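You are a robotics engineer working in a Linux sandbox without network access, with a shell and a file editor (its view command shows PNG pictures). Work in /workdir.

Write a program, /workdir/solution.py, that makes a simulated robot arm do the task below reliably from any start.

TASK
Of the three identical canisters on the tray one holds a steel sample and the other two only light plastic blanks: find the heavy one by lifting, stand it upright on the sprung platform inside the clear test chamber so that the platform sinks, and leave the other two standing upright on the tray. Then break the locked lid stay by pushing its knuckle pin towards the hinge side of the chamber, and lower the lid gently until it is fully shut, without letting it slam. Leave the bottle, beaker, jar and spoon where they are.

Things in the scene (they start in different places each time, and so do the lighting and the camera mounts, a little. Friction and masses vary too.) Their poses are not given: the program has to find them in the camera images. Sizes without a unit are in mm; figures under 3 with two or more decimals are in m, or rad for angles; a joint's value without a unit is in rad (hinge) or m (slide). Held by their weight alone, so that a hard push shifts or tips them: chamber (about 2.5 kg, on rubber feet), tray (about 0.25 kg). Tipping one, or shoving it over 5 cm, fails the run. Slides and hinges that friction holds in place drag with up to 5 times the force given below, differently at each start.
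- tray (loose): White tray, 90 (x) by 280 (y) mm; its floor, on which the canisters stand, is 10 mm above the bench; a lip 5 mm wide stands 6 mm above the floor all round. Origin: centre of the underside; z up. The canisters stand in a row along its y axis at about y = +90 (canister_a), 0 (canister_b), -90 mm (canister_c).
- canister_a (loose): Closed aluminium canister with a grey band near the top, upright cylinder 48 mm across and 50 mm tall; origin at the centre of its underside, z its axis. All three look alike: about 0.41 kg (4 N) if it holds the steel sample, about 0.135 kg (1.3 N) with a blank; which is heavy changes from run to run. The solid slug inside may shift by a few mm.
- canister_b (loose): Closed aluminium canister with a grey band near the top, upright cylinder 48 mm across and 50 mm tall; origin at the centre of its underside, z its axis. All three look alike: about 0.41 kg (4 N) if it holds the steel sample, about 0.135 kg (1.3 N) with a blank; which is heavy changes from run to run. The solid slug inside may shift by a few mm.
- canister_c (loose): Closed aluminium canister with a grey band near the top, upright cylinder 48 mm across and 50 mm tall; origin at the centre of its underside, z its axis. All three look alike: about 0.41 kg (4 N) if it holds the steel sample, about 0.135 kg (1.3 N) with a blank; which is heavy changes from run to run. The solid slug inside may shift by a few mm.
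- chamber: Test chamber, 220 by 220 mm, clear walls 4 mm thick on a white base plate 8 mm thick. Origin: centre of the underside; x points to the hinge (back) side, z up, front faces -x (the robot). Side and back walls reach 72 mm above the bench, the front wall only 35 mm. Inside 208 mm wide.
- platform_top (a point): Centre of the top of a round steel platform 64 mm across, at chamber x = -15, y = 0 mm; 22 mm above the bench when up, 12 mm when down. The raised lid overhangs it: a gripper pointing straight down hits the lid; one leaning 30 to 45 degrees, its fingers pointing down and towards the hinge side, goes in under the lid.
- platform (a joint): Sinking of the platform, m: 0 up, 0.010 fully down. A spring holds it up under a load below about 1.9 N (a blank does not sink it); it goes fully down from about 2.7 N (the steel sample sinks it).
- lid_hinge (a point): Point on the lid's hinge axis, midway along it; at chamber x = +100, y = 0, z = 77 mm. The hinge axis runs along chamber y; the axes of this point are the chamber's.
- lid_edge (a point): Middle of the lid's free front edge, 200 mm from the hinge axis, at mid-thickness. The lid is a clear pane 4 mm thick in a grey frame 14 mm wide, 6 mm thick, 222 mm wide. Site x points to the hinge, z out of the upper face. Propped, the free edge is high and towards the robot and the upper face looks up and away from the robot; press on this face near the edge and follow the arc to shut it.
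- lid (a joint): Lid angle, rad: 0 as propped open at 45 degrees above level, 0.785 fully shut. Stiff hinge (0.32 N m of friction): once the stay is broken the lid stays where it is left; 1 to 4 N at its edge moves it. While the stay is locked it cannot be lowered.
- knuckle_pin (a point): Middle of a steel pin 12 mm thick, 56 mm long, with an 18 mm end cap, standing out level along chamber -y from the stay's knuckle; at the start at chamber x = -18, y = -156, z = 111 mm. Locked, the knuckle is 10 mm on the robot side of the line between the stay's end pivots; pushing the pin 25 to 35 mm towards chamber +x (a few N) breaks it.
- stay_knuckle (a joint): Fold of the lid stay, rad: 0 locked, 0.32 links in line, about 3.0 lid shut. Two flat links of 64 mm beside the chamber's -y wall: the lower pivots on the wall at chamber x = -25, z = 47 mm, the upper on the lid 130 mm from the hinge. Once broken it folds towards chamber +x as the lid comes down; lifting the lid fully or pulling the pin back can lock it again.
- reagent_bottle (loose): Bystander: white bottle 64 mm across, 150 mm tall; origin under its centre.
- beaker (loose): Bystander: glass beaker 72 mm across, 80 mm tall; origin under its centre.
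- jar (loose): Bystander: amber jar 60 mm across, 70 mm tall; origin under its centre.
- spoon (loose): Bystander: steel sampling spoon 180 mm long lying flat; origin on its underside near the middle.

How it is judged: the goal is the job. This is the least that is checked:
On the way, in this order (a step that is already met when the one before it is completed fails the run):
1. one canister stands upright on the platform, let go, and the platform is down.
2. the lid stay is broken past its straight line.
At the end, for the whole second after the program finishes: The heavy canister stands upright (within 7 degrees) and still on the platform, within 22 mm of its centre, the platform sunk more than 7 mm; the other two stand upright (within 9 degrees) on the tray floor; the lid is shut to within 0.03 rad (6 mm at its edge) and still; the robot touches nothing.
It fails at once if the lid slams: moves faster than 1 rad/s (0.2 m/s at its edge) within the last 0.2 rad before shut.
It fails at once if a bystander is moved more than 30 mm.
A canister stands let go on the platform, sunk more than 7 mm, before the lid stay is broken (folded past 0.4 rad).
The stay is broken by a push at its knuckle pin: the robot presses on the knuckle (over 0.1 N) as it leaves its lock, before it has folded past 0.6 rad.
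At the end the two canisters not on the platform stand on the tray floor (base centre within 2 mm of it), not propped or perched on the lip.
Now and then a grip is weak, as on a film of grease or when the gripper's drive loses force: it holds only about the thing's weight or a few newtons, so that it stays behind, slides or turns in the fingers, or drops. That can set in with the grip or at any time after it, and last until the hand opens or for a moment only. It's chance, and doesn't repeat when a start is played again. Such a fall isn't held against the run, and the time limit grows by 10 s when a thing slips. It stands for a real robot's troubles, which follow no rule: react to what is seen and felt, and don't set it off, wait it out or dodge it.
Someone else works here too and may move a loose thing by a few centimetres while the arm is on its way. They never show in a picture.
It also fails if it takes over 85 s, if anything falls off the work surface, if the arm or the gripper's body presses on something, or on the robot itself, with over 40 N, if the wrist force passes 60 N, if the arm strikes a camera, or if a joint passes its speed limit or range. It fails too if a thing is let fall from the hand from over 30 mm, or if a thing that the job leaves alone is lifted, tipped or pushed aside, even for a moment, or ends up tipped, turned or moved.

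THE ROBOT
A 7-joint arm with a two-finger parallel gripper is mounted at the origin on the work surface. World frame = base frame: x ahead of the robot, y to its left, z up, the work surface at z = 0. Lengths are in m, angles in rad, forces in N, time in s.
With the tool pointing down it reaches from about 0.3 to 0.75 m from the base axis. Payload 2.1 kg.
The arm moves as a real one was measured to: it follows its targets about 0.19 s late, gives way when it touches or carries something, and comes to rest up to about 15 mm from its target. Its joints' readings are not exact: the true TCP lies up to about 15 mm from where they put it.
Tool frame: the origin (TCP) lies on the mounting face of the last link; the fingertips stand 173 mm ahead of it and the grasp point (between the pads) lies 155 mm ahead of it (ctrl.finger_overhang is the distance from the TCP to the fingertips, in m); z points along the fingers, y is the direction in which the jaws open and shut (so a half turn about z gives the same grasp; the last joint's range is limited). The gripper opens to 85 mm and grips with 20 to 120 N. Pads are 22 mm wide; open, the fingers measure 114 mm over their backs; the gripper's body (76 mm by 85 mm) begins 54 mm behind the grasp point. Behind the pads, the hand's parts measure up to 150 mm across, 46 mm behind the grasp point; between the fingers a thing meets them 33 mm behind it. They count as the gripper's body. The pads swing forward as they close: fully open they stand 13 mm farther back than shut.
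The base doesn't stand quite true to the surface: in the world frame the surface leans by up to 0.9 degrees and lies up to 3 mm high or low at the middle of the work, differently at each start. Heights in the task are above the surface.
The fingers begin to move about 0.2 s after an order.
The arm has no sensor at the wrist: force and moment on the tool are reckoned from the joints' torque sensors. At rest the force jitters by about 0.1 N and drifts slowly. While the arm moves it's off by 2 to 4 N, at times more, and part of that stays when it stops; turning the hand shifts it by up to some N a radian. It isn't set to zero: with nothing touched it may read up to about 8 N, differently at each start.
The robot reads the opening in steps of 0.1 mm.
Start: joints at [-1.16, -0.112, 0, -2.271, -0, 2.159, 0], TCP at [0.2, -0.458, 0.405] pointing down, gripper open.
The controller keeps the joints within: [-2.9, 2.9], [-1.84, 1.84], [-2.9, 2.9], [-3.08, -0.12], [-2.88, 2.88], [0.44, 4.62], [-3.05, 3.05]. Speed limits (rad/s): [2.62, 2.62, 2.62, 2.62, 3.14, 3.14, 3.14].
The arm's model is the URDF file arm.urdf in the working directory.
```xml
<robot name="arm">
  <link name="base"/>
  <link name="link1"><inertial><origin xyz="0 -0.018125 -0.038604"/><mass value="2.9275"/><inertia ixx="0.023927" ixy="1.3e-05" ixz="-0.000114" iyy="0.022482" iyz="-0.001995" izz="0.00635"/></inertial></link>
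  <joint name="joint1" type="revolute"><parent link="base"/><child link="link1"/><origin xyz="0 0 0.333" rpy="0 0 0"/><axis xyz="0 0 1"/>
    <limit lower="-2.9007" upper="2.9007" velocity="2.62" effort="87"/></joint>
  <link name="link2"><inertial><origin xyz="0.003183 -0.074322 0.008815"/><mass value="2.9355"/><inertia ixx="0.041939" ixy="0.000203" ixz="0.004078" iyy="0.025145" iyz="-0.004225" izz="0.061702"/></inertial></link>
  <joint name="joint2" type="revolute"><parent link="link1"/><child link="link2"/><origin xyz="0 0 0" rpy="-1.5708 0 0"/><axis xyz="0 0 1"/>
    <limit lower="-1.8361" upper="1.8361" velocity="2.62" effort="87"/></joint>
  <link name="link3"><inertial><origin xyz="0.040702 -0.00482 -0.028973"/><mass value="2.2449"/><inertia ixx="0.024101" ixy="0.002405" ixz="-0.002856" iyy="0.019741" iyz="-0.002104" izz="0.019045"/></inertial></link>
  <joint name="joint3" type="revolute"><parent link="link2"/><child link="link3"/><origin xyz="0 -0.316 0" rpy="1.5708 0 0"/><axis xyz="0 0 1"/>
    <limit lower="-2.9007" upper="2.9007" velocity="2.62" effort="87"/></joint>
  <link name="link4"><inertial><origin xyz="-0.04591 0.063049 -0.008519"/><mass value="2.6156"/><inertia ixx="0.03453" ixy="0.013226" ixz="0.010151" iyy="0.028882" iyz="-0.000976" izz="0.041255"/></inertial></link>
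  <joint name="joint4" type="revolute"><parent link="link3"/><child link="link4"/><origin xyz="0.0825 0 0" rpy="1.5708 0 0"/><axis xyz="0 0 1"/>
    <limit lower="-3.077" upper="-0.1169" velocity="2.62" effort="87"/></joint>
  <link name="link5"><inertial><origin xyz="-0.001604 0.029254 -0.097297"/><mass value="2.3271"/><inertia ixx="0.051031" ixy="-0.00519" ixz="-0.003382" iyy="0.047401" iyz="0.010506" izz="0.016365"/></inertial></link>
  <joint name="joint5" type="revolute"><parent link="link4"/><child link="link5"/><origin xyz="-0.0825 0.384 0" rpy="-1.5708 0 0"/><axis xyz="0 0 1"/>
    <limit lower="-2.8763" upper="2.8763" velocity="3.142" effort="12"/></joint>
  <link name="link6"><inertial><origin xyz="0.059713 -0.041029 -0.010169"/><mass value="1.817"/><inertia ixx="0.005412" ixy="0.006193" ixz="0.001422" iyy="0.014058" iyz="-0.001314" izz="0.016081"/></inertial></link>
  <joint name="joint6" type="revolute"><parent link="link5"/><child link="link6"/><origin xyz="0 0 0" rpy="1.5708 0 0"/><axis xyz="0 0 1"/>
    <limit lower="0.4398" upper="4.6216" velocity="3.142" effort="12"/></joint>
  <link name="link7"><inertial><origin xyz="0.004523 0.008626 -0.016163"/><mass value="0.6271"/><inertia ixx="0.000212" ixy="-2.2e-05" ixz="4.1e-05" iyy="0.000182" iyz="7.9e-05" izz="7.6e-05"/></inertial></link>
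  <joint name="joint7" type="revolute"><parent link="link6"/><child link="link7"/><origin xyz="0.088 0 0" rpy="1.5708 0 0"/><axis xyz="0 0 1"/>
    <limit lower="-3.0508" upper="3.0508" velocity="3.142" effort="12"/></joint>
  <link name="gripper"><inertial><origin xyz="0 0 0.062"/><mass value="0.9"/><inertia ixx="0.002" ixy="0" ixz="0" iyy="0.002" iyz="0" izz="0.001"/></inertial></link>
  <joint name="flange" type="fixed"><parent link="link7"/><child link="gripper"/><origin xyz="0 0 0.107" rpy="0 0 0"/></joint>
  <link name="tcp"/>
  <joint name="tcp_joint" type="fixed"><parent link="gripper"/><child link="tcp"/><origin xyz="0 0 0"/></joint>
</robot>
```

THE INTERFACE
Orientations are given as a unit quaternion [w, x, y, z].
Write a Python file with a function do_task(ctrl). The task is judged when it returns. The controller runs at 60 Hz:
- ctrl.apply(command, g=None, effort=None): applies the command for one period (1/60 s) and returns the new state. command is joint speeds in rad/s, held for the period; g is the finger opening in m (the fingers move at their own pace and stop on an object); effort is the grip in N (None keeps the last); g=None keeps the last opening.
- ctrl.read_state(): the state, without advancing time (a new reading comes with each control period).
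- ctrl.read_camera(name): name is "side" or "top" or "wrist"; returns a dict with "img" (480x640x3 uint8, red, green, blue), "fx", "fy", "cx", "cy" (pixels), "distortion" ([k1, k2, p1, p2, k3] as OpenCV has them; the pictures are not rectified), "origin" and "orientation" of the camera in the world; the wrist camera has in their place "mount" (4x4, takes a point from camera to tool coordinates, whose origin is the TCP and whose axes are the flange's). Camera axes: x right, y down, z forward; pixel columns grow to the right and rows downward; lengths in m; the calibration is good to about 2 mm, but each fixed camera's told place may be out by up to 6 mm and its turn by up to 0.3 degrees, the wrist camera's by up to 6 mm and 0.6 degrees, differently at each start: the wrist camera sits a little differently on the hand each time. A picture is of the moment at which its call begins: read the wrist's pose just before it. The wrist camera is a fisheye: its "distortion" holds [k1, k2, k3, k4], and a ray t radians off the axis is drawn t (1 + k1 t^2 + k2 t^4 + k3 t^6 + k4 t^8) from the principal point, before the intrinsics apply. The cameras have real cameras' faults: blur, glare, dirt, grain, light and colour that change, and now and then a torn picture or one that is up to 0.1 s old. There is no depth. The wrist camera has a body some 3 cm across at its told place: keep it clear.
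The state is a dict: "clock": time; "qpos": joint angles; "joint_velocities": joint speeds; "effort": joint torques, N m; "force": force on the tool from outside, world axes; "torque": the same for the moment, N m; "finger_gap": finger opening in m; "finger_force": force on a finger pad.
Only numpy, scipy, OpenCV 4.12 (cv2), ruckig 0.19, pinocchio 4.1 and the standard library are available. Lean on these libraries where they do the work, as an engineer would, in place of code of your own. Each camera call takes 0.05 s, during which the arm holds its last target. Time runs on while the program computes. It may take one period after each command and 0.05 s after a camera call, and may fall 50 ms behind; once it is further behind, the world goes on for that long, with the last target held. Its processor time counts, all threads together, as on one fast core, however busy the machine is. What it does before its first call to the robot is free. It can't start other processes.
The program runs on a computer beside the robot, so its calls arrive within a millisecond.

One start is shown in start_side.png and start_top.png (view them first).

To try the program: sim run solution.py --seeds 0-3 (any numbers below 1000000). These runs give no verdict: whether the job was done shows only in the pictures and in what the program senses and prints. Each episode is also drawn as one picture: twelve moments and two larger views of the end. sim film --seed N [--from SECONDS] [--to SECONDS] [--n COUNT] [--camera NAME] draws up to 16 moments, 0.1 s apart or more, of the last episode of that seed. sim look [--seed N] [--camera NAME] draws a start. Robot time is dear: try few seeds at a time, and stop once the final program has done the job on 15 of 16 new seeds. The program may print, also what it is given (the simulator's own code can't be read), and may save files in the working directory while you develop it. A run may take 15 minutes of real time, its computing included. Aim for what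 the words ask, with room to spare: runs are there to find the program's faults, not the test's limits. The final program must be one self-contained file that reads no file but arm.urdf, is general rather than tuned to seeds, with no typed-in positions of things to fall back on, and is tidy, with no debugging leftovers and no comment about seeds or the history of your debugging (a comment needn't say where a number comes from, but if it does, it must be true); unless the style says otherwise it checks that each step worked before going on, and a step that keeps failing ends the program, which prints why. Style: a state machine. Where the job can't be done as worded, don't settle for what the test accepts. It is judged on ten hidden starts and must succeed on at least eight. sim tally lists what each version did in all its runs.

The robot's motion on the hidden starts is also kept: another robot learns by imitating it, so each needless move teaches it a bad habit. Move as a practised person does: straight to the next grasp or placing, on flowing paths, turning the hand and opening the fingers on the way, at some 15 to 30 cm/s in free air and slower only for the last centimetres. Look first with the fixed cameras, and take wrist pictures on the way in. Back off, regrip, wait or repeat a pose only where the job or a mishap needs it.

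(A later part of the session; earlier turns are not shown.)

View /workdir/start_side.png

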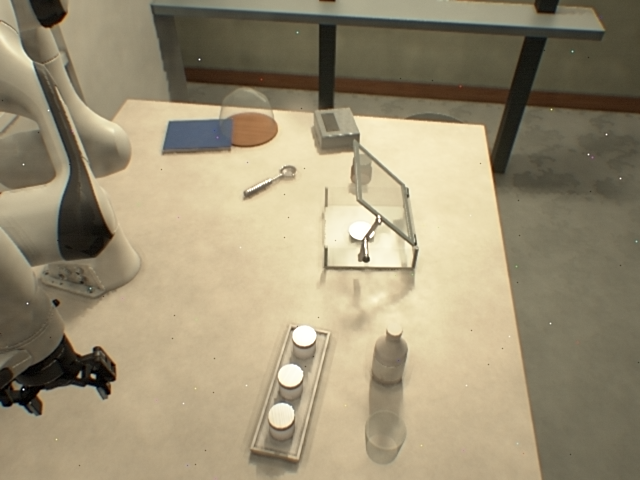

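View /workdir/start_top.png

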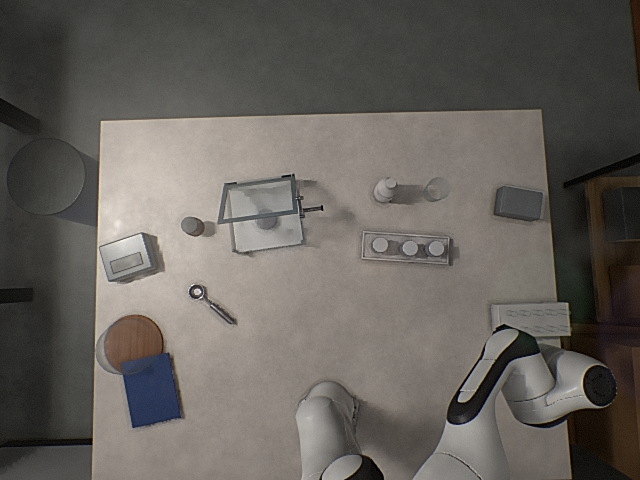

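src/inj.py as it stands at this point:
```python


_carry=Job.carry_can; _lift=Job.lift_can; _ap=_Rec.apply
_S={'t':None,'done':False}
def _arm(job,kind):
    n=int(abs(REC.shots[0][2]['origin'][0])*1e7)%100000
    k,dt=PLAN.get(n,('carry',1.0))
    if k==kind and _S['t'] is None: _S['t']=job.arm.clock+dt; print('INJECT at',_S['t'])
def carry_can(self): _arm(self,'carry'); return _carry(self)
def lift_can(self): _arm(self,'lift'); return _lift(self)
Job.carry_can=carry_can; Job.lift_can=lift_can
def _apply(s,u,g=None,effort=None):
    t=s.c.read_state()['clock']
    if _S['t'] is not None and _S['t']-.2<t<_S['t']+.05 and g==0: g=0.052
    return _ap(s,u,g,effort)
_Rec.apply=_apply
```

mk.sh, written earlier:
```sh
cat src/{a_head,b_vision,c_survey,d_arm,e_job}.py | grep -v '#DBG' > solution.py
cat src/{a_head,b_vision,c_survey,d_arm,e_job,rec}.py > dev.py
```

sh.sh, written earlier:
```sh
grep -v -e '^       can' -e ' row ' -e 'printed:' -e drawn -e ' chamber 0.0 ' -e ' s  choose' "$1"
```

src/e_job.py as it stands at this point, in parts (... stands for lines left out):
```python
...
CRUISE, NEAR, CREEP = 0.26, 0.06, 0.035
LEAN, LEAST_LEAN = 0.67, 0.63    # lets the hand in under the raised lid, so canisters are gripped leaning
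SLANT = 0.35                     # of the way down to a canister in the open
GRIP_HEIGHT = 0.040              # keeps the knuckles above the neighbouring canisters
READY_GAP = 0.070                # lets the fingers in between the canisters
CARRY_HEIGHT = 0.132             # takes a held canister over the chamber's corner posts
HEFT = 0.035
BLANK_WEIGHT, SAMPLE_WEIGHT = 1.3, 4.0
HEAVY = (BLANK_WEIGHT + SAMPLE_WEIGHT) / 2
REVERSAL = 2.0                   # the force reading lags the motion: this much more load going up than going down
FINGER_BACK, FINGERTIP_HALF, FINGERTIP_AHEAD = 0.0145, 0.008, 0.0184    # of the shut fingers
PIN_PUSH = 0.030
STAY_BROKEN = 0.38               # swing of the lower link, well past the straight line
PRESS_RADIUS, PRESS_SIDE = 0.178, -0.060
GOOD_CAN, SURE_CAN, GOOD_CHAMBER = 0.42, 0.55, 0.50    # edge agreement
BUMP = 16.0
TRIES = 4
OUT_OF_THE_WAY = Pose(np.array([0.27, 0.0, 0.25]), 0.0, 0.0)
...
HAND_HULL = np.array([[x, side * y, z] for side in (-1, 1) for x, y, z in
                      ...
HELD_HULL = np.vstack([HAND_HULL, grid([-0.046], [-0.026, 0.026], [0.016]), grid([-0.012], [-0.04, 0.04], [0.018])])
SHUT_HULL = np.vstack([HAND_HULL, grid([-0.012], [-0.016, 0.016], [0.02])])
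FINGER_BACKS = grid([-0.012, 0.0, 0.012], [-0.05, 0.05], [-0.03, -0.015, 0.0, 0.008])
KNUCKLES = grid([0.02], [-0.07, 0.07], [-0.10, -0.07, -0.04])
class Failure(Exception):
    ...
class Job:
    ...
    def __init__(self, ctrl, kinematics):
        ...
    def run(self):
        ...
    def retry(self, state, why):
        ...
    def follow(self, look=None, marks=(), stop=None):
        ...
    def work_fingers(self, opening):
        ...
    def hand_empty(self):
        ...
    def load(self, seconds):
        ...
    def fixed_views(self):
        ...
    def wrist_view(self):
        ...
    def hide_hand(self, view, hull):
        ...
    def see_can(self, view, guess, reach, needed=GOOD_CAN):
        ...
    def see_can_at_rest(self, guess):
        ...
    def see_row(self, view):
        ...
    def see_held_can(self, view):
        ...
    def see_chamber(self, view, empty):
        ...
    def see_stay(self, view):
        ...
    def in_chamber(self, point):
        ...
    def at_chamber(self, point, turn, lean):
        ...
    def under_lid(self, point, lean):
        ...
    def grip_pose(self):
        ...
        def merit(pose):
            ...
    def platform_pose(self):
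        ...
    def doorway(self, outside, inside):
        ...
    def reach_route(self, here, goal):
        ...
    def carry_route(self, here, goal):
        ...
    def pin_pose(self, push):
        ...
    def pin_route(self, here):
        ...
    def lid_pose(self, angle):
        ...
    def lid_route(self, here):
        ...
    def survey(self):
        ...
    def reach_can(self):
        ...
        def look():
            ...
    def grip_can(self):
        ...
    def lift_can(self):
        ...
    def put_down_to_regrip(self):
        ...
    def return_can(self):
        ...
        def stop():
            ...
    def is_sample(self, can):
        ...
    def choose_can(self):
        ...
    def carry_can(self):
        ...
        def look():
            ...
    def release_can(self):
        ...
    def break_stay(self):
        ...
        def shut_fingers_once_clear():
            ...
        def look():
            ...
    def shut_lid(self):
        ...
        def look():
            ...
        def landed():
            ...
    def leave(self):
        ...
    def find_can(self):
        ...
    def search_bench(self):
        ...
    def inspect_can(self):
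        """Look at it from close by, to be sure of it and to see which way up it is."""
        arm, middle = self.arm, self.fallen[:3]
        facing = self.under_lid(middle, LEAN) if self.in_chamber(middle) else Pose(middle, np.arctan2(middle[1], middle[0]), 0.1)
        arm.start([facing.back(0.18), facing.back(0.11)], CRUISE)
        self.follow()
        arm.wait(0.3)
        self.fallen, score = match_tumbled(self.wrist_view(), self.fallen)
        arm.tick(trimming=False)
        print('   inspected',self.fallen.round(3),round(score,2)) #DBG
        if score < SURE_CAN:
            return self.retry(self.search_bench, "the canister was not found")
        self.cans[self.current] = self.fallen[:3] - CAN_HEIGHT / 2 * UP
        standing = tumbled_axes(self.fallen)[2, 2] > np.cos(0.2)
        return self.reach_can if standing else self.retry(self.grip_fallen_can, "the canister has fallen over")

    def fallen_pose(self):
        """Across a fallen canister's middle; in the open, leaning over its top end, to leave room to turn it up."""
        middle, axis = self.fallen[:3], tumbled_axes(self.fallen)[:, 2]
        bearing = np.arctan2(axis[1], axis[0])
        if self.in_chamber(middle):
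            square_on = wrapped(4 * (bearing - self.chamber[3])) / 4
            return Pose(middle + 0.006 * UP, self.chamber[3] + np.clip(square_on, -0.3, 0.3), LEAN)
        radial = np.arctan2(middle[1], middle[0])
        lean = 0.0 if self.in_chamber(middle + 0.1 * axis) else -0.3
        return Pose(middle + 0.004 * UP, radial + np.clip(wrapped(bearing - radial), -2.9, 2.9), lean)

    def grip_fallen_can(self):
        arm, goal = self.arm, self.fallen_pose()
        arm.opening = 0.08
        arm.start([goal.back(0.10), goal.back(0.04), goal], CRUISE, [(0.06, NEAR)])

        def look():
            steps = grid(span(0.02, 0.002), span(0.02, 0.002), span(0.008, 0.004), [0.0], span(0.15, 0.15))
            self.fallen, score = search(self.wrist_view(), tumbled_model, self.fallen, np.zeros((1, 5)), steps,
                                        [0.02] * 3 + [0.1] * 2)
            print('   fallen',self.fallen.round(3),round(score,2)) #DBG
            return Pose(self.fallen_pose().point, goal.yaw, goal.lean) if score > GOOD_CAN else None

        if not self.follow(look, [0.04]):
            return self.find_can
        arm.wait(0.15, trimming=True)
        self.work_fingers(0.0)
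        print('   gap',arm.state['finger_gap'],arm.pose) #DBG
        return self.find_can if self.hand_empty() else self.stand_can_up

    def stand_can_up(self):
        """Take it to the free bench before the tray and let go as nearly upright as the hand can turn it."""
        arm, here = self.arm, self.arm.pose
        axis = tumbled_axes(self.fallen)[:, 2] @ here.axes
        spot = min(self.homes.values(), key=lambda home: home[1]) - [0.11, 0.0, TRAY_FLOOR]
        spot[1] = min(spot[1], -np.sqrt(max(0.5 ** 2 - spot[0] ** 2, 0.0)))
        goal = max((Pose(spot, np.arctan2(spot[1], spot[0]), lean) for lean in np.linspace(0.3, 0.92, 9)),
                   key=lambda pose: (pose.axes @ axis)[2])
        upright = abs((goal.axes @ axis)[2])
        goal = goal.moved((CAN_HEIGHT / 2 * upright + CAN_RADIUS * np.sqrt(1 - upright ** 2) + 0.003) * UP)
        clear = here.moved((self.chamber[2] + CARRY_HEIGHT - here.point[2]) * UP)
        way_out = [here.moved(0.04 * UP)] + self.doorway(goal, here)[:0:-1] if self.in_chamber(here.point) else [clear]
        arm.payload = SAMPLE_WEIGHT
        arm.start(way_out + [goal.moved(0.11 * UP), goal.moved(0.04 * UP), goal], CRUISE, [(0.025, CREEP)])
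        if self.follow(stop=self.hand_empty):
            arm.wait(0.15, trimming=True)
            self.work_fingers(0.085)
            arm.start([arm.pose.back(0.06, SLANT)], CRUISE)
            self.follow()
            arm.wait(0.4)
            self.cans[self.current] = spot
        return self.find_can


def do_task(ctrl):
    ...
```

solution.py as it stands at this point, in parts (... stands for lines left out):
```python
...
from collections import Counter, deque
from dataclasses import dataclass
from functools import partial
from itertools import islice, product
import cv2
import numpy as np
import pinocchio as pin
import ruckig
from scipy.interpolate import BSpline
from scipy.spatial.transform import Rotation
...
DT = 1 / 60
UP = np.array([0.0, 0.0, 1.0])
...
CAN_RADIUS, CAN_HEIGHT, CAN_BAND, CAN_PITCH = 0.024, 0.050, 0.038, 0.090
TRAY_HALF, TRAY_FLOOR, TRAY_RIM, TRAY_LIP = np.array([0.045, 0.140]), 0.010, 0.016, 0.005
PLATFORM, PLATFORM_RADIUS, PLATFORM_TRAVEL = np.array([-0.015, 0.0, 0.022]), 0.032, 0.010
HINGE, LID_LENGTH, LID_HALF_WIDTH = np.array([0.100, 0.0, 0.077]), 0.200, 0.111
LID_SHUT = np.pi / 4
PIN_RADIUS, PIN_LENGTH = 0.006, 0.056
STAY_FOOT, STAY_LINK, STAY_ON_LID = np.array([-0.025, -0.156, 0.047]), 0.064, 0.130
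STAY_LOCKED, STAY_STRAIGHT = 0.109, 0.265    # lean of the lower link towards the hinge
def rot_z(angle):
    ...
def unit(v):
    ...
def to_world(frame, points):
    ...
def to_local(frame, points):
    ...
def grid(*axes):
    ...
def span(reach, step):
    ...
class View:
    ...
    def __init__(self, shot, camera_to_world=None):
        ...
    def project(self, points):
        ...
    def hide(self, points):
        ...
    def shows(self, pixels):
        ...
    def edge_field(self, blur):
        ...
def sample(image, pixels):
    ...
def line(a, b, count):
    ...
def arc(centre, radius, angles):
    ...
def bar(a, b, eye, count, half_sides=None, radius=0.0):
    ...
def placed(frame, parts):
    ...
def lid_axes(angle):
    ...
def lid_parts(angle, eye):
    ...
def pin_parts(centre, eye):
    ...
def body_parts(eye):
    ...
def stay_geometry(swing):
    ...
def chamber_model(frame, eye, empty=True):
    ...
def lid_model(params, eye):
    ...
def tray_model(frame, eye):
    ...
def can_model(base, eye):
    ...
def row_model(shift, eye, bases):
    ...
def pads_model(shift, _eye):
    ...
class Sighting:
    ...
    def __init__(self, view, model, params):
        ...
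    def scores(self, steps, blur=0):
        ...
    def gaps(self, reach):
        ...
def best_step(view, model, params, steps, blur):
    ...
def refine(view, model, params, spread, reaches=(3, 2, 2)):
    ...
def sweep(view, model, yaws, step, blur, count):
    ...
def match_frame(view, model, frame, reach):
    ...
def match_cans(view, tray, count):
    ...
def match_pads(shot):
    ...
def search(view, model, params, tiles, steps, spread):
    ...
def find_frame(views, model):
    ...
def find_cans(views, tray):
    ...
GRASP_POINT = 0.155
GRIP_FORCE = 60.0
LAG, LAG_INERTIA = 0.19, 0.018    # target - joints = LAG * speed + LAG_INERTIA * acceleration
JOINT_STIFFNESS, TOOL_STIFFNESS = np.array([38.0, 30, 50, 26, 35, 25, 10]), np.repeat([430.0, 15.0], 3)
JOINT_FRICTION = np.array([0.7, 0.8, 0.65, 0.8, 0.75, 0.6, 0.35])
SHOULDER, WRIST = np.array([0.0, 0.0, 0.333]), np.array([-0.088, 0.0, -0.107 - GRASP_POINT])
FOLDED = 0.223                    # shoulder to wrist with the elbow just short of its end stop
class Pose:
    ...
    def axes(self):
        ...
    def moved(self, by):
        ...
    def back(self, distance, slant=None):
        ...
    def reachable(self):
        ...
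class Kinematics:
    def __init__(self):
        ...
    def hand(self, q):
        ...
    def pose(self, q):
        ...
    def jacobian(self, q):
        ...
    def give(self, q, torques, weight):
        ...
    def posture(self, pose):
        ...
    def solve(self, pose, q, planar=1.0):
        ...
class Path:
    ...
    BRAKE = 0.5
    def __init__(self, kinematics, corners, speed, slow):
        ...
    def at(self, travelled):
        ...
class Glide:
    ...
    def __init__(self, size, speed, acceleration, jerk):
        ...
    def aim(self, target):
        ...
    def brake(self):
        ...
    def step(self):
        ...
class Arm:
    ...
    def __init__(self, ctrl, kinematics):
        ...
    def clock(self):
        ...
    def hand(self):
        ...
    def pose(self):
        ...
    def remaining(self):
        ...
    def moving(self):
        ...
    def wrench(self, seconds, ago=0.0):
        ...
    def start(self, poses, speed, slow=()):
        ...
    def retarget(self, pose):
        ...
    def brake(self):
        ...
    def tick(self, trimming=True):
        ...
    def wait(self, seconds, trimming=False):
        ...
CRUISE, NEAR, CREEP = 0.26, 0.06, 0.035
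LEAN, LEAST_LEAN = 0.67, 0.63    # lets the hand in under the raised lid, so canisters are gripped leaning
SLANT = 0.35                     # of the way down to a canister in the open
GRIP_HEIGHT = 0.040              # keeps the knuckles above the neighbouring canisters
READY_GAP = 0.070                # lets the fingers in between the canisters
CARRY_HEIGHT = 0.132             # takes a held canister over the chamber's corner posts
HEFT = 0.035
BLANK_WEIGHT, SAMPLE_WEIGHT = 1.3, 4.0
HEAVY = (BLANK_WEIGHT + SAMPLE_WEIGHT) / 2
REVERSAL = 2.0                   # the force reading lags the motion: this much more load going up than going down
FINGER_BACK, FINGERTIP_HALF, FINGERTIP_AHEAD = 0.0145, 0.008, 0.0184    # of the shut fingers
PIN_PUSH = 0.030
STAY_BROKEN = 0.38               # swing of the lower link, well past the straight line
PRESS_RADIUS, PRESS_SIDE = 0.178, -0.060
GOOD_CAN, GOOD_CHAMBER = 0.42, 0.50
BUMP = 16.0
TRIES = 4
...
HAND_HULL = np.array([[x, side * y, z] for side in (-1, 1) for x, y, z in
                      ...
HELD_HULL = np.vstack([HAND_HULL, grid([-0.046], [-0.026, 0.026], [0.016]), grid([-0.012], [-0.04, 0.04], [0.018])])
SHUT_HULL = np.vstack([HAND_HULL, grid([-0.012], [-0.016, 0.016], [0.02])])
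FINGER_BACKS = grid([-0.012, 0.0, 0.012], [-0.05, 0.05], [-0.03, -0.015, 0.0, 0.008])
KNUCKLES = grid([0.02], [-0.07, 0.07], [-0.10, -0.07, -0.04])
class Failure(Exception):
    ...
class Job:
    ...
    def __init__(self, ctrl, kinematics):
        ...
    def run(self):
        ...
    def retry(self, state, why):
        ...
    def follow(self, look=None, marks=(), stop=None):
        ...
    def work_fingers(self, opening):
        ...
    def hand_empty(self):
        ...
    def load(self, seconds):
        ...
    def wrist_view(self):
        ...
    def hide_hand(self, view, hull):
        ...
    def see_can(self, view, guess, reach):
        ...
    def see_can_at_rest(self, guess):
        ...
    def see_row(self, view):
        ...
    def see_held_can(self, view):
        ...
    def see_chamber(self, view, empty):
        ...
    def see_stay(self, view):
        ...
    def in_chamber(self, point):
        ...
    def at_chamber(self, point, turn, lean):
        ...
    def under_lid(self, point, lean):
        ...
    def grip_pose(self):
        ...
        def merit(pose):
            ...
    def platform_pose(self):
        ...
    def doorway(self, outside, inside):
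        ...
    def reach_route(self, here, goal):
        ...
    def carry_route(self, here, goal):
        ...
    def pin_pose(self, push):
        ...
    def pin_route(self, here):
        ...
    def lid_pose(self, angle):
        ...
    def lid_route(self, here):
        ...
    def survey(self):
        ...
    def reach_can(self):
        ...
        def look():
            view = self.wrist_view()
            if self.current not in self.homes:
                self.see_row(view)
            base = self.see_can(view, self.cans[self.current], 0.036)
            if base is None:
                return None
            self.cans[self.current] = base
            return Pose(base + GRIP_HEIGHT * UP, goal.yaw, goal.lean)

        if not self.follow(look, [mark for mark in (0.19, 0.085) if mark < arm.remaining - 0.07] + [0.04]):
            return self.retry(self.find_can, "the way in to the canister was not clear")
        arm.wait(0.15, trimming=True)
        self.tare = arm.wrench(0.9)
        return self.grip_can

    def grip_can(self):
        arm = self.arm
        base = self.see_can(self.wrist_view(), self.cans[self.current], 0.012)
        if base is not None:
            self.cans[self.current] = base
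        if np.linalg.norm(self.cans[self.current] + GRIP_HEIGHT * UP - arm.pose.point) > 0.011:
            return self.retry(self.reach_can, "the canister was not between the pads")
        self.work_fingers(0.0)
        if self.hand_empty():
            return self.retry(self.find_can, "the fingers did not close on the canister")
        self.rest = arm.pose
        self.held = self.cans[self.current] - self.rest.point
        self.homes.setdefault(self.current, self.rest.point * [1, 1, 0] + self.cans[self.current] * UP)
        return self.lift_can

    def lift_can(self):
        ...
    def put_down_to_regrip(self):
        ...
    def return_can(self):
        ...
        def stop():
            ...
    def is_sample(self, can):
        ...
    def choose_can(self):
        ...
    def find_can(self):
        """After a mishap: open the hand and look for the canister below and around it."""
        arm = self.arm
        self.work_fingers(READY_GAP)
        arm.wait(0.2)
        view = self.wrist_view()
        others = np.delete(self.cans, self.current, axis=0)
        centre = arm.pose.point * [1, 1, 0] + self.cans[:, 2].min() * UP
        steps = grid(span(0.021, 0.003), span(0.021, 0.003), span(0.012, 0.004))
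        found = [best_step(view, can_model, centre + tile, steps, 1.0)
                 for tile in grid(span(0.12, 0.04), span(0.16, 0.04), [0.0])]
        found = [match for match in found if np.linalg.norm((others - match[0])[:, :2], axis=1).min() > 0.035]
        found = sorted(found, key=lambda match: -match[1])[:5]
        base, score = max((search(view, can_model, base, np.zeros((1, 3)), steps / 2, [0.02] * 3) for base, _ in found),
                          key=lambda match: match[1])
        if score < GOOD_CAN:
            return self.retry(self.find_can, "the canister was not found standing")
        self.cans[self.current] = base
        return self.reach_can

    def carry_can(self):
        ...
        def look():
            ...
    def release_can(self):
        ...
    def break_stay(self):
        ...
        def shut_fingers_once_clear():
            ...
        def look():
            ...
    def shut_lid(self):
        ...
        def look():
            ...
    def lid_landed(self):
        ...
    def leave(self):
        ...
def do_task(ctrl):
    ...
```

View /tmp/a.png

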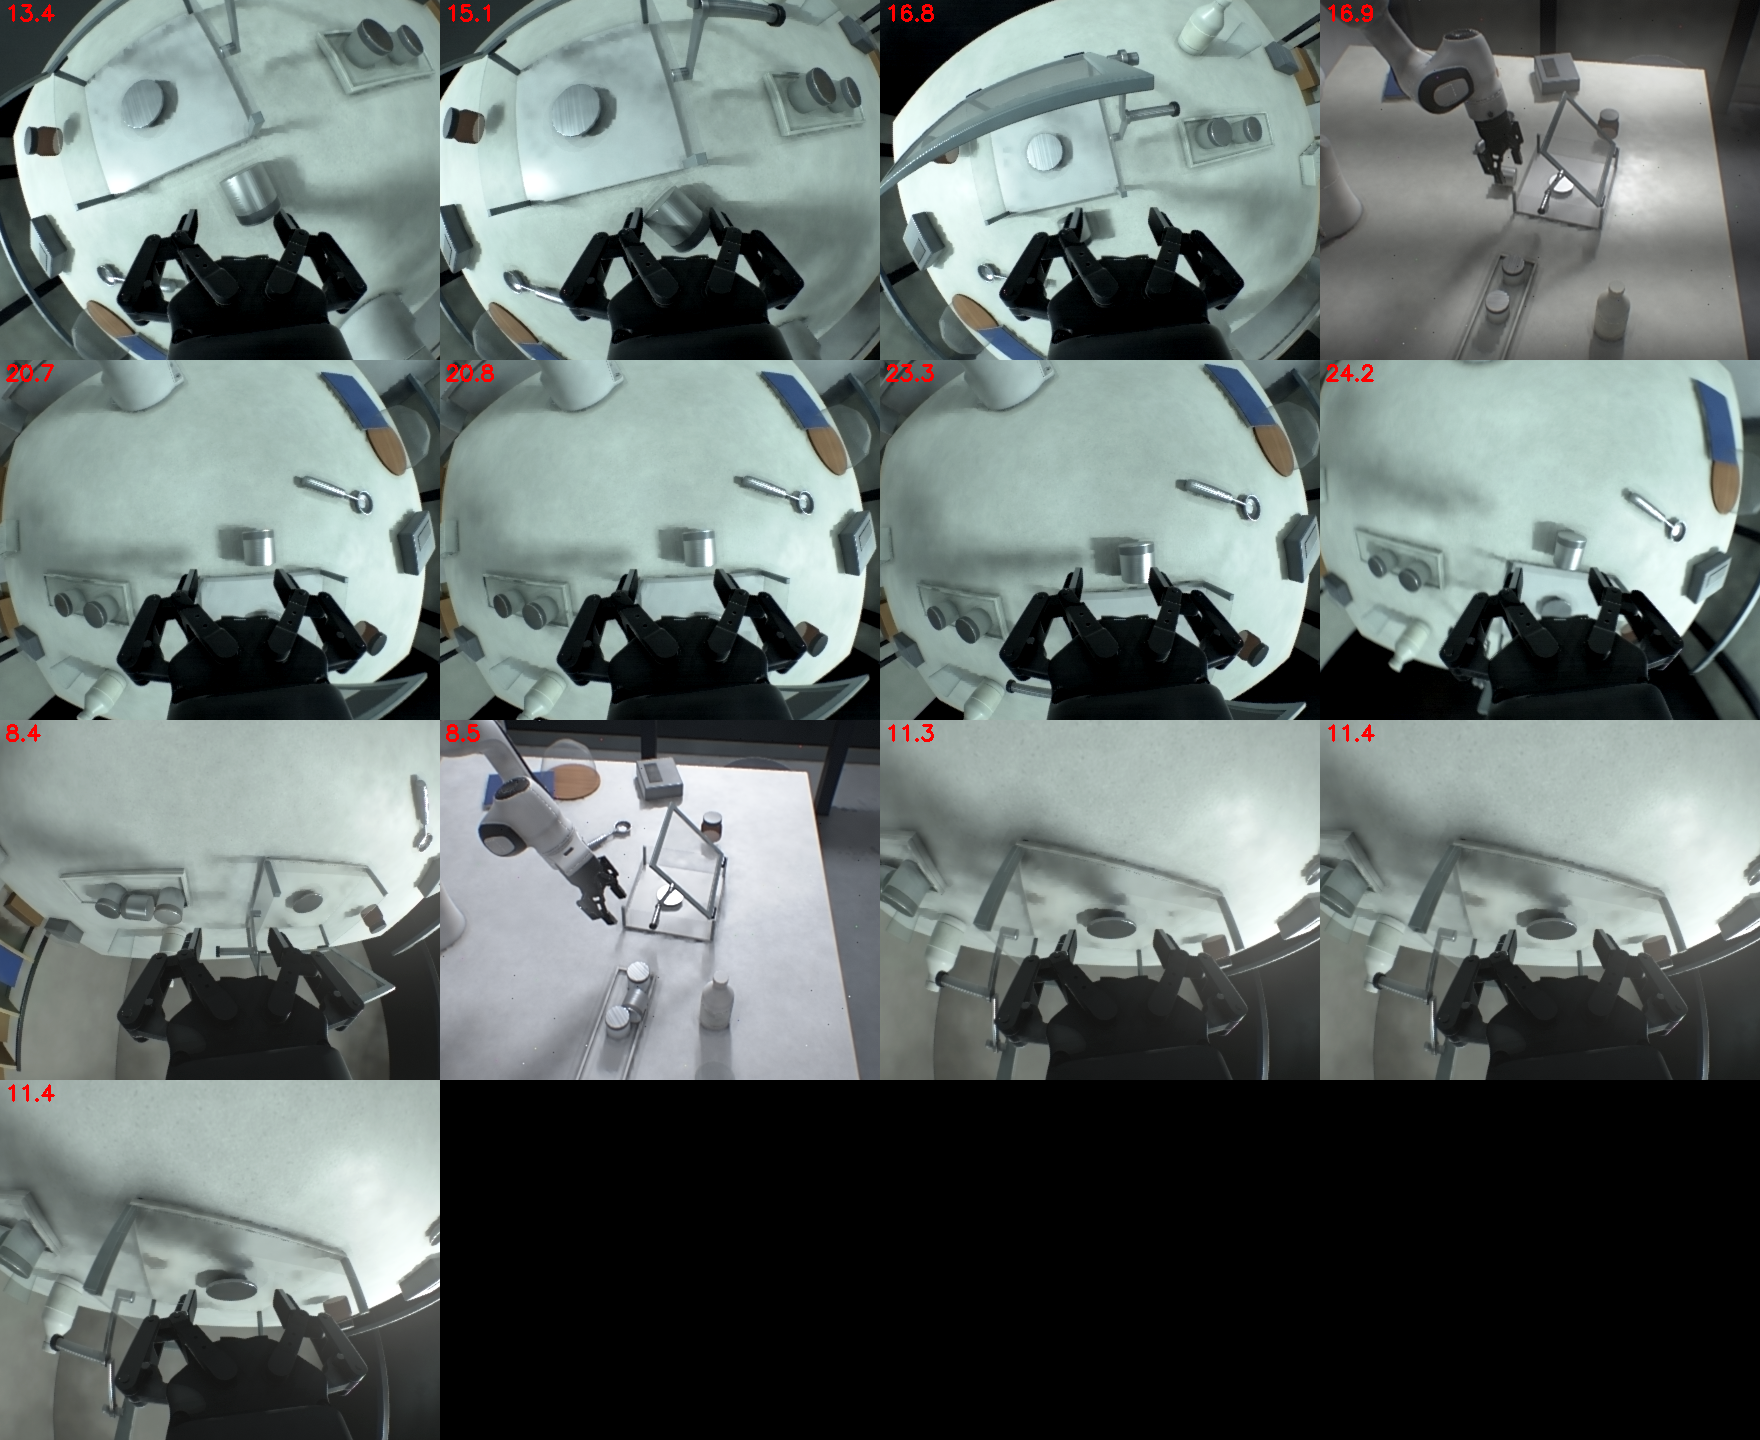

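```bash
cd /workdir; python3 - <<'E'
s=open('src/e_job.py').read()
s=s.replace("return Pose(self.fallen_pose().point, goal.yaw, goal.lean) if score > GOOD_CAN else None","return self.fallen_pose() if score > SURE_CAN else None")
s=s.replace("        arm.start([goal.back(0.10), goal.back(0.04), goal], CRUISE, [(0.06, NEAR)])","        arm.start([goal.back(0.10), goal.back(0.08), goal], CRUISE, [(0.07, NEAR)])").replace("self.follow(look, [0.04]):\n            return self.find_can","self.follow(look, [0.05]):\n            return self.find_can")
open('src/e_job.py','w').write(s)
E
bash mk.sh; (cat dev.py; echo "PLAN={84917:('carry',1.4),8972:('carry',1.9),28006:('carry',2.45),7495:('lift',.85)}"; cat src/inj.py) > inj.py; for s in 2 11 5; do sim run inj.py --seeds $s; done > o2.txt; bash sh.sh o2.txt
```

```text
seed 2: ran (36.66 s, 2.06 s of it while the program computed)
  peaks (forces smoothed over 0.04 s; joint_speed as a share of its limit): {'wrist_N': 18.26, 'joint_speed': 0.52}; upsets: ['chamber was moved 19 mm at 7.4 s']
      0.0 s  survey
        [ 0.0059  0.0002 -0.0029] 0.84 [ 0.572  0.145 -0.    -0.132] 0.57 [ 0.481 -0.23   0.    -0.176] 0.48
      1.0 s  reach_can
      4.0 s  grip_can
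       off [ 0.8 -1.   0.9] 0.67
      4.5 s  lift_can
       held [  1.3  -0.4 -38.6] 0.55 5.48
             canister 0 weighs 4.4 N going up
      5.5 s  carry_can
    INJECT at 6.8833
             the canister slipped out of the fingers
      7.7 s  find_can
      8.4 s  search_bench
         cand [0.4   0.    0.031 0.    0.   ] 0.65
         cand [ 0.4   -0.036  0.031  0.     0.   ] 0.41
         cand [ 0.396 -0.048  0.031  1.571  1.571] 0.4
         cand [0.592 0.084 0.031 0.    0.   ] 0.36
         cand [ 0.396 -0.044  0.031  1.571  1.571] 0.36
     11.7 s  inspect_can
         band [np.float32(0.78496647), np.float32(0.72246027)]
       inspected [ 0.397  0.002  0.021 -0.353  0.092] 0.69
             the canister has fallen over
     13.3 s  grip_fallen_can
       fallen [ 0.404 -0.002  0.019 -0.234 -0.103] 0.55
       fallen [ 0.402 -0.001  0.02  -0.111 -0.325] 0.66
     17.2 s  find_can
     17.5 s  reach_can
     21.2 s  grip_can
       off [1.3 0.3 0.3] 0.39
     21.6 s  lift_can
       held [  0.3   0.2 -38.2] 0.7 22.62
     22.6 s  carry_can
       held [  5.9   2.  -34.8] 0.38 24.27
       held [  6.3   2.  -35. ] 0.37 24.34
     25.7 s  release_can
       placed [8.2 2.3 2.1] rise -4.1
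     26.2 s  break_stay
       pushed short 3.7 [-7.1  0.3  1.5]
     29.7 s  shut_lid
       stay 0.0 [-0.2 -3.2 -0.1  9.1  4.6] 0.55 0.77 30.79
       stay 0.0 [ 0.1  0.5 -0.1 -2.4 23.3] 0.57 0.74 31.18
       lid True [ 0.3 -1.   6.8] [-2.8 -1.   7.6]
     34.4 s  leave
    Done.
    rec 84917
1 run
seed 11: ran (42.31 s, 2.04 s of it while the program computed)
  peaks (forces smoothed over 0.04 s; joint_speed as a share of its limit): {'wrist_N': 24.46, 'joint_speed': 0.57}
      0.0 s  survey
        [ 0.0063 -0.0005 -0.002 ] 0.84 [ 0.554  0.161 -0.    -0.143] 0.54 [ 0.446 -0.217  0.    -0.142] 0.57
      0.9 s  reach_can
      3.9 s  grip_can
       off [0.6 0.4 0.3] 0.67
      4.3 s  lift_can
       held [  0.2   0.2 -38.5] 0.54 5.35
             canister 0 weighs 3.9 N going up
      5.3 s  carry_can
    INJECT at 7.25
             the canister slipped out of the fingers
      8.0 s  find_can
      8.7 s  search_bench
         cand [0.304 0.184 0.031 0.    0.   ] 0.59
         cand [0.3   0.188 0.031 0.    0.   ] 0.49
         cand [0.304 0.176 0.031 1.571 1.963] 0.38
         cand [0.3   0.188 0.031 1.571 1.963] 0.35
         cand [0.3   0.188 0.031 1.571 1.571] 0.3
     12.2 s  inspect_can
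         band [np.float32(0.9750104), np.float32(0.9722309)]
       inspected [0.316 0.193 0.012 0.412 3.734] 0.77
             the canister has fallen over
     14.0 s  grip_fallen_can
       fallen [0.315 0.182 0.01  0.348 4.031] 0.59
       fallen [ 0.312  0.178 -0.005  0.298  4.18 ] 0.58
       fallen [0.315 0.187 0.013 0.141 4.149] 0.7
     17.3 s  find_can
     17.7 s  reach_can
     21.3 s  grip_can
       off [1.4 0.9 0.6] 0.22
     21.8 s  lift_can
       held [  0.7   1.1 -38.6] 0.63 22.76
     22.8 s  carry_can
       held [ 15.    4.2 -34.5] 0.39 24.18
     25.5 s  release_can
       placed [17.1  3.9 12.6] rise 7.1
             the canister stands off the platform's centre
     25.9 s  reach_can
     27.8 s  grip_can
       off [-0.7  0.6 -7.4] 0.69
     28.3 s  lift_can
       held [ -0.7  -0.1 -35.5] 0.48 29.52
     29.5 s  carry_can
       held [  0.4   0.1 -36.2] 0.49 29.59
       chamber 0.028 [-0.8 -1.4  0.2 -6.2] 0.62 29.59
     31.2 s  release_can
       placed [2.4 1.5 1.8] rise -10.5
     31.6 s  break_stay
       pushed short 3.1 [-4.7  2.7  3.8]
     35.3 s  shut_lid
       stay 0.0 [ 0.2 -1.9 -0.1  4.6 -1.9] 0.56 0.74 36.38
       stay 0.0 [ 0.6  1.4 -0.1 -3.2 28.7] 0.58 0.75 36.77
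       lid True [ 1.2 -1.   5.1] [-3.3 -1.7  8.9]
     40.1 s  leave
    Done.
    rec 8972
1 run
seed 5: ran (48.4 s, 2.12 s of it while the program computed)
  peaks (forces smoothed over 0.04 s; joint_speed as a share of its limit): {'wrist_N': 13.29, 'joint_speed': 0.52}
      0.0 s  survey
        [-0.0027 -0.0003 -0.0004] 0.8 [ 0.597  0.185 -0.    -0.071] 0.65 [ 0.439 -0.246  0.    -0.174] 0.68
      0.9 s  reach_can
      3.7 s  grip_can
       off [0.9 0.4 1. ] 0.67
      4.2 s  lift_can
       held [  0.7   0.1 -37.9] 0.6 5.2
             canister 0 weighs 0.9 N going up
      5.2 s  return_can
             canister 0 weighs 0.8 N both ways
      6.8 s  reach_can
      9.1 s  grip_can
       off [ 0.5 -0.2  0.7] 0.67
      9.6 s  lift_can
       held [  0.9   0.1 -37.7] 0.59 10.55
             canister 1 weighs 4.5 N going up
     10.6 s  carry_can
    INJECT at 13.0
       held [  0.8   0.9 -37.7] 0.58 13.02
             the canister slipped out of the fingers
     13.6 s  find_can
     14.3 s  search_bench
         cand [0.52  0.2   0.031 0.    0.   ] 0.53
         cand [0.524 0.2   0.031 0.    0.   ] 0.48
         cand [0.52  0.204 0.031 1.571 1.963] 0.43
         cand [0.52  0.2   0.031 1.571 1.963] 0.42
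         cand [0.528 0.2   0.031 0.    0.   ] 0.36
     18.1 s  inspect_can
         band [np.float32(0.8348957), np.float32(0.6004879)]
       inspected [0.537 0.195 0.047 0.405 3.075] 0.68
             the canister has fallen over
     20.4 s  grip_fallen_can
       fallen [0.539 0.194 0.045 0.4   3.073] 0.73
       gap 0.046617000000000006 Pose(point=array([0.54135459, 0.1937981 , 0.04836522]), yaw=np.float64(-0.008631977122116788), lean=np.float64(0.674648359129451))
     23.0 s  stand_can_up
     28.9 s  find_can
     29.3 s  reach_can
     31.3 s  grip_can
       off [-1.3 -0.7  1.8] 0.67
     31.8 s  lift_can
       held [ -0.8   2.  -36.7] 0.6 32.8
     32.8 s  carry_can
       held [ -2.    1.1 -37.3] 0.52 35.97
     37.4 s  release_can
       placed [-0.4  1.   1.6] rise -1.7
     37.8 s  break_stay
       pushed short 2.9 [-2.5 -9.2  2.7]
     41.4 s  shut_lid
       stay 0.0 [-0.1 -2.9 -0.   5.8 24.5] 0.59 0.73 42.43
       stay 0.0 [ 0.8  0.6 -0.  -3.4  4.8] 0.59 0.69 42.82
       lid True [ 0.5 -0.9  5.4] [-4.3 -1.5  8.3]
     46.1 s  leave
    Done.
    rec 28006
1 run
```

```bash
cd /workdir; python3 - <<'E'
s=open('src/e_job.py').read()
a=s.index("        self.fallen, score = match_tumbled(self.wrist_view()");b=s.index("    def fallen_pose")
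s=s[:a]+'''        view = self.wrist_view()
        base = self.see_can(view, middle - CAN_HEIGHT / 2 * UP, 0.027, SURE_CAN) if self.fallen[3] == 0.0 else None
        if base is not None:
            self.cans[self.current] = base
            return self.reach_can
        self.fallen, score = match_tumbled(view, self.fallen)
        arm.tick(trimming=False)
        print('   inspected',self.fallen.round(3),round(score,2)) #DBG
        if score < SURE_CAN:
            return self.retry(self.search_bench, "the canister was not found")
        self.cans[self.current] = self.fallen[:3] - CAN_HEIGHT / 2 * UP
        standing = tumbled_axes(self.fallen)[2, 2] > np.cos(0.2)
        return self.reach_can if standing else self.retry(self.grip_fallen_can, "the canister has fallen over")

'''+s[b:]
s=s.replace('''        axis = tumbled_axes(self.fallen)[:, 2] @ here.axes
''','''        axis, middle = tumbled_axes(self.fallen)[:, 2] @ here.axes, (self.fallen[:3] - here.point) @ here.axes
''')
s=s.replace('''        goal = goal.moved((CAN_HEIGHT / 2 * upright + CAN_RADIUS * np.sqrt(1 - upright ** 2) + 0.003) * UP)
''','''        height = CAN_HEIGHT / 2 * upright + CAN_RADIUS * np.sqrt(1 - upright ** 2)
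        goal = goal.moved(height * UP - goal.axes @ middle)
''')
s=s.replace("np.linspace(0.3, 0.92, 9)","np.linspace(0.2, 0.92, 10)")
s=s.replace('''        return self.lift_can
''','''        if self.rest.lean < LEAST_LEAN - 0.2:
            self.fallen = np.r_[self.cans[self.current] + CAN_HEIGHT / 2 * UP, 0.0, 0.0]
            return self.retry(self.stand_can_up, "the canister stands too near the base for a leaning grip")
        return self.lift_can
''')
open('src/e_job.py','w').write(s)
E
bash mk.sh; python3 -m py_compile solution.py && (cat dev.py; echo "PLAN={84917:('carry',1.75),8972:('carry',1.6),28006:('carry',1.6),7495:('carry',1.5)}"; cat src/inj.py) > inj.py; for s in 2 11 7; do sim run inj.py --seeds $s; done > o2.txt; bash sh.sh o2.txt | grep -v -e ' stay ' -e ' off ' -e ' held '
```

```text
seed 2: ran (36.37 s, 2.17 s of it while the program computed)
  peaks (forces smoothed over 0.04 s; joint_speed as a share of its limit): {'wrist_N': 14.27, 'joint_speed': 0.52}; upsets: ['chamber was moved 19 mm at 7.3 s']
      0.0 s  survey
        [ 0.0059  0.0002 -0.0029] 0.84 [ 0.572  0.145 -0.    -0.132] 0.57 [ 0.481 -0.23   0.    -0.176] 0.48
      0.9 s  reach_can
      3.9 s  grip_can
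      4.4 s  lift_can
             canister 0 weighs 4.4 N going up
      5.4 s  carry_can
    INJECT at 7.1333
             the canister slipped out of the fingers
      8.0 s  find_can
      8.7 s  search_bench
         cand [0.432 0.008 0.031 0.    0.   ] 0.57
         cand [ 0.432 -0.04   0.031  0.     0.   ] 0.4
         cand [0.592 0.084 0.031 0.    0.   ] 0.35
         cand [0.652 0.028 0.031 0.    0.   ] 0.33
         cand [0.492 0.008 0.031 0.    0.   ] 0.32
     12.2 s  inspect_can
         band [np.float32(0.9688959), np.float32(0.9620284)]
       inspected [0.432 0.008 0.043 0.611 3.19 ] 0.78
             the canister has fallen over
     13.9 s  grip_fallen_can
       fallen [0.442 0.011 0.029 0.568 3.254] 0.38
       fallen [0.44  0.009 0.023 0.491 3.165] 0.44
       fallen [0.437 0.008 0.022 0.353 3.035] 0.51
     17.0 s  find_can
     17.4 s  reach_can
     20.9 s  grip_can
     21.3 s  lift_can
     22.3 s  carry_can
     25.4 s  release_can
       placed [ 3.  -0.1  2.1] rise -0.4
     25.9 s  break_stay
       pushed short 3.8 [-7.4  1.5  1.4]
     29.4 s  shut_lid
       lid True [ 0.3 -0.9  5.7] [-1.8 -2.2  8.1]
     34.1 s  leave
    Done.
    rec 84917
1 run
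seed 11: ran (39.95 s, 2.02 s of it while the program computed)
  peaks (forces smoothed over 0.04 s; joint_speed as a share of its limit): {'wrist_N': 14.33, 'joint_speed': 0.52}
      0.0 s  survey
        [ 0.0063 -0.0005 -0.002 ] 0.84 [ 0.554  0.161 -0.    -0.143] 0.54 [ 0.446 -0.217  0.    -0.142] 0.57
      0.9 s  reach_can
      3.9 s  grip_can
      4.3 s  lift_can
             canister 0 weighs 3.9 N going up
      5.3 s  carry_can
    INJECT at 6.949999999999999
             the canister slipped out of the fingers
      7.8 s  find_can
      8.5 s  search_bench
         cand [0.388 0.016 0.031 0.    0.   ] 0.53
         cand [0.38  0.028 0.031 0.    0.   ] 0.51
         cand [0.384 0.016 0.031 0.    0.   ] 0.49
         cand [0.384 0.028 0.031 0.    0.   ] 0.48
         cand [ 0.376 -0.032  0.031  1.571  1.571] 0.3
     11.9 s  inspect_can
     13.3 s  reach_can
     14.9 s  grip_can
             the canister stands too near the base for a leaning grip
     15.4 s  stand_can_up
     20.3 s  find_can
     20.7 s  reach_can
     22.9 s  grip_can
     23.4 s  lift_can
     24.4 s  carry_can
     28.9 s  release_can
       placed [0.5 0.4 0. ] rise -3.0
     29.3 s  break_stay
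       pushed short 2.8 [-4.9  3.3  3.1]
     32.9 s  shut_lid
       lid True [ 1.2 -0.9  3.5] [-2.8 -0.8 10.4]
     37.7 s  leave
    Done.
    rec 8972
1 run
seed 7: ran (41.59 s, 6.29 s of it while the program computed)
  peaks (forces smoothed over 0.04 s; joint_speed as a share of its limit): {'wrist_N': 26.11, 'joint_speed': 0.51}
      0.0 s  survey
        [ 0.0016  0.0026 -0.0047] 0.84 [ 0.587  0.194 -0.    -0.087] 0.62 [ 0.466 -0.219  0.     0.169] 0.53
      0.9 s  reach_can
      3.8 s  grip_can
      4.3 s  lift_can
             canister 0 weighs 0.5 N going up
      5.3 s  return_can
             canister 0 weighs 0.6 N both ways
      6.9 s  reach_can
      9.2 s  grip_can
      9.6 s  lift_can
             canister 1 weighs 3.9 N going up
     10.7 s  carry_can
    INJECT at 12.1583
             the canister slipped out of the fingers
     13.0 s  find_can
     13.7 s  search_bench
         cand [0.408 0.04  0.031 0.    0.   ] 0.63
         cand [0.412 0.04  0.031 1.571 1.571] 0.56
         cand [0.412 0.04  0.031 1.571 1.571] 0.5
         cand [0.412 0.04  0.031 1.571 0.   ] 0.5
         cand [0.412 0.04  0.031 1.571 0.   ] 0.5
     17.2 s  inspect_can
         band [np.float32(0.82762486), np.float32(0.8400246)]
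       inspected [0.425 0.045 0.    3.712 3.191] 0.8
             the canister has fallen over
     18.9 s  grip_fallen_can
     20.2 s  find_can
     20.6 s  search_bench
         cand [0.408 0.068 0.031 0.    0.   ] 0.52
         cand [0.404 0.072 0.031 1.571 2.749] 0.5
         cand [ 0.452 -0.18   0.031  0.     0.   ] 0.43
         cand [ 0.46  -0.188  0.031  0.     0.   ] 0.41
         cand [0.416 0.032 0.031 0.    0.   ] 0.41
     24.0 s  inspect_can
         band [np.float32(0.8189279), np.float32(0.82985675)]
       inspected [0.399 0.048 0.047 3.494 3.156] 0.73
             the canister has fallen over
     25.7 s  grip_fallen_can
       fallen [0.415 0.039 0.037 3.467 3.165] 0.62
       fallen [0.415 0.039 0.04  3.482 3.157] 0.62
     27.9 s  find_can
     28.3 s  search_bench
         cand [0.412 0.064 0.031 0.    0.   ] 0.53
         cand [0.408 0.072 0.031 1.571 2.749] 0.5
         cand [0.416 0.028 0.031 0.    0.   ] 0.44
         cand [ 0.452 -0.18   0.031  0.     0.   ] 0.43
         cand [ 0.46  -0.192  0.031  0.     0.   ] 0.42
     31.7 s  inspect_can
         band [np.float32(0.9186741), np.float32(0.91902786)]
       inspected [0.401 0.047 0.043 3.475 3.102] 0.79
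             the canister has fallen over
     33.4 s  grip_fallen_can
       fallen [0.417 0.038 0.033 3.466 3.097] 0.82
       fallen [0.416 0.037 0.04  3.473 3.093] 0.13
       fallen [0.416 0.045 0.057 3.539 3.17 ] 0.33
     35.0 s  find_can
     35.4 s  search_bench
         cand [0.412 0.064 0.031 0.    0.   ] 0.52
         cand [0.408 0.072 0.031 1.571 2.749] 0.52
         cand [0.416 0.028 0.031 0.    0.   ] 0.44
         cand [ 0.452 -0.18   0.031  0.     0.   ] 0.42
         cand [0.412 0.052 0.031 1.571 0.   ] 0.4
     38.5 s  inspect_can
         band [np.float32(0.90160435), np.float32(0.88811105)]
       inspected [0.405 0.047 0.031 0.336 3.123] 0.74
    Stopped: the canister has fallen over, 4 times.
    rec 7495
1 run
```

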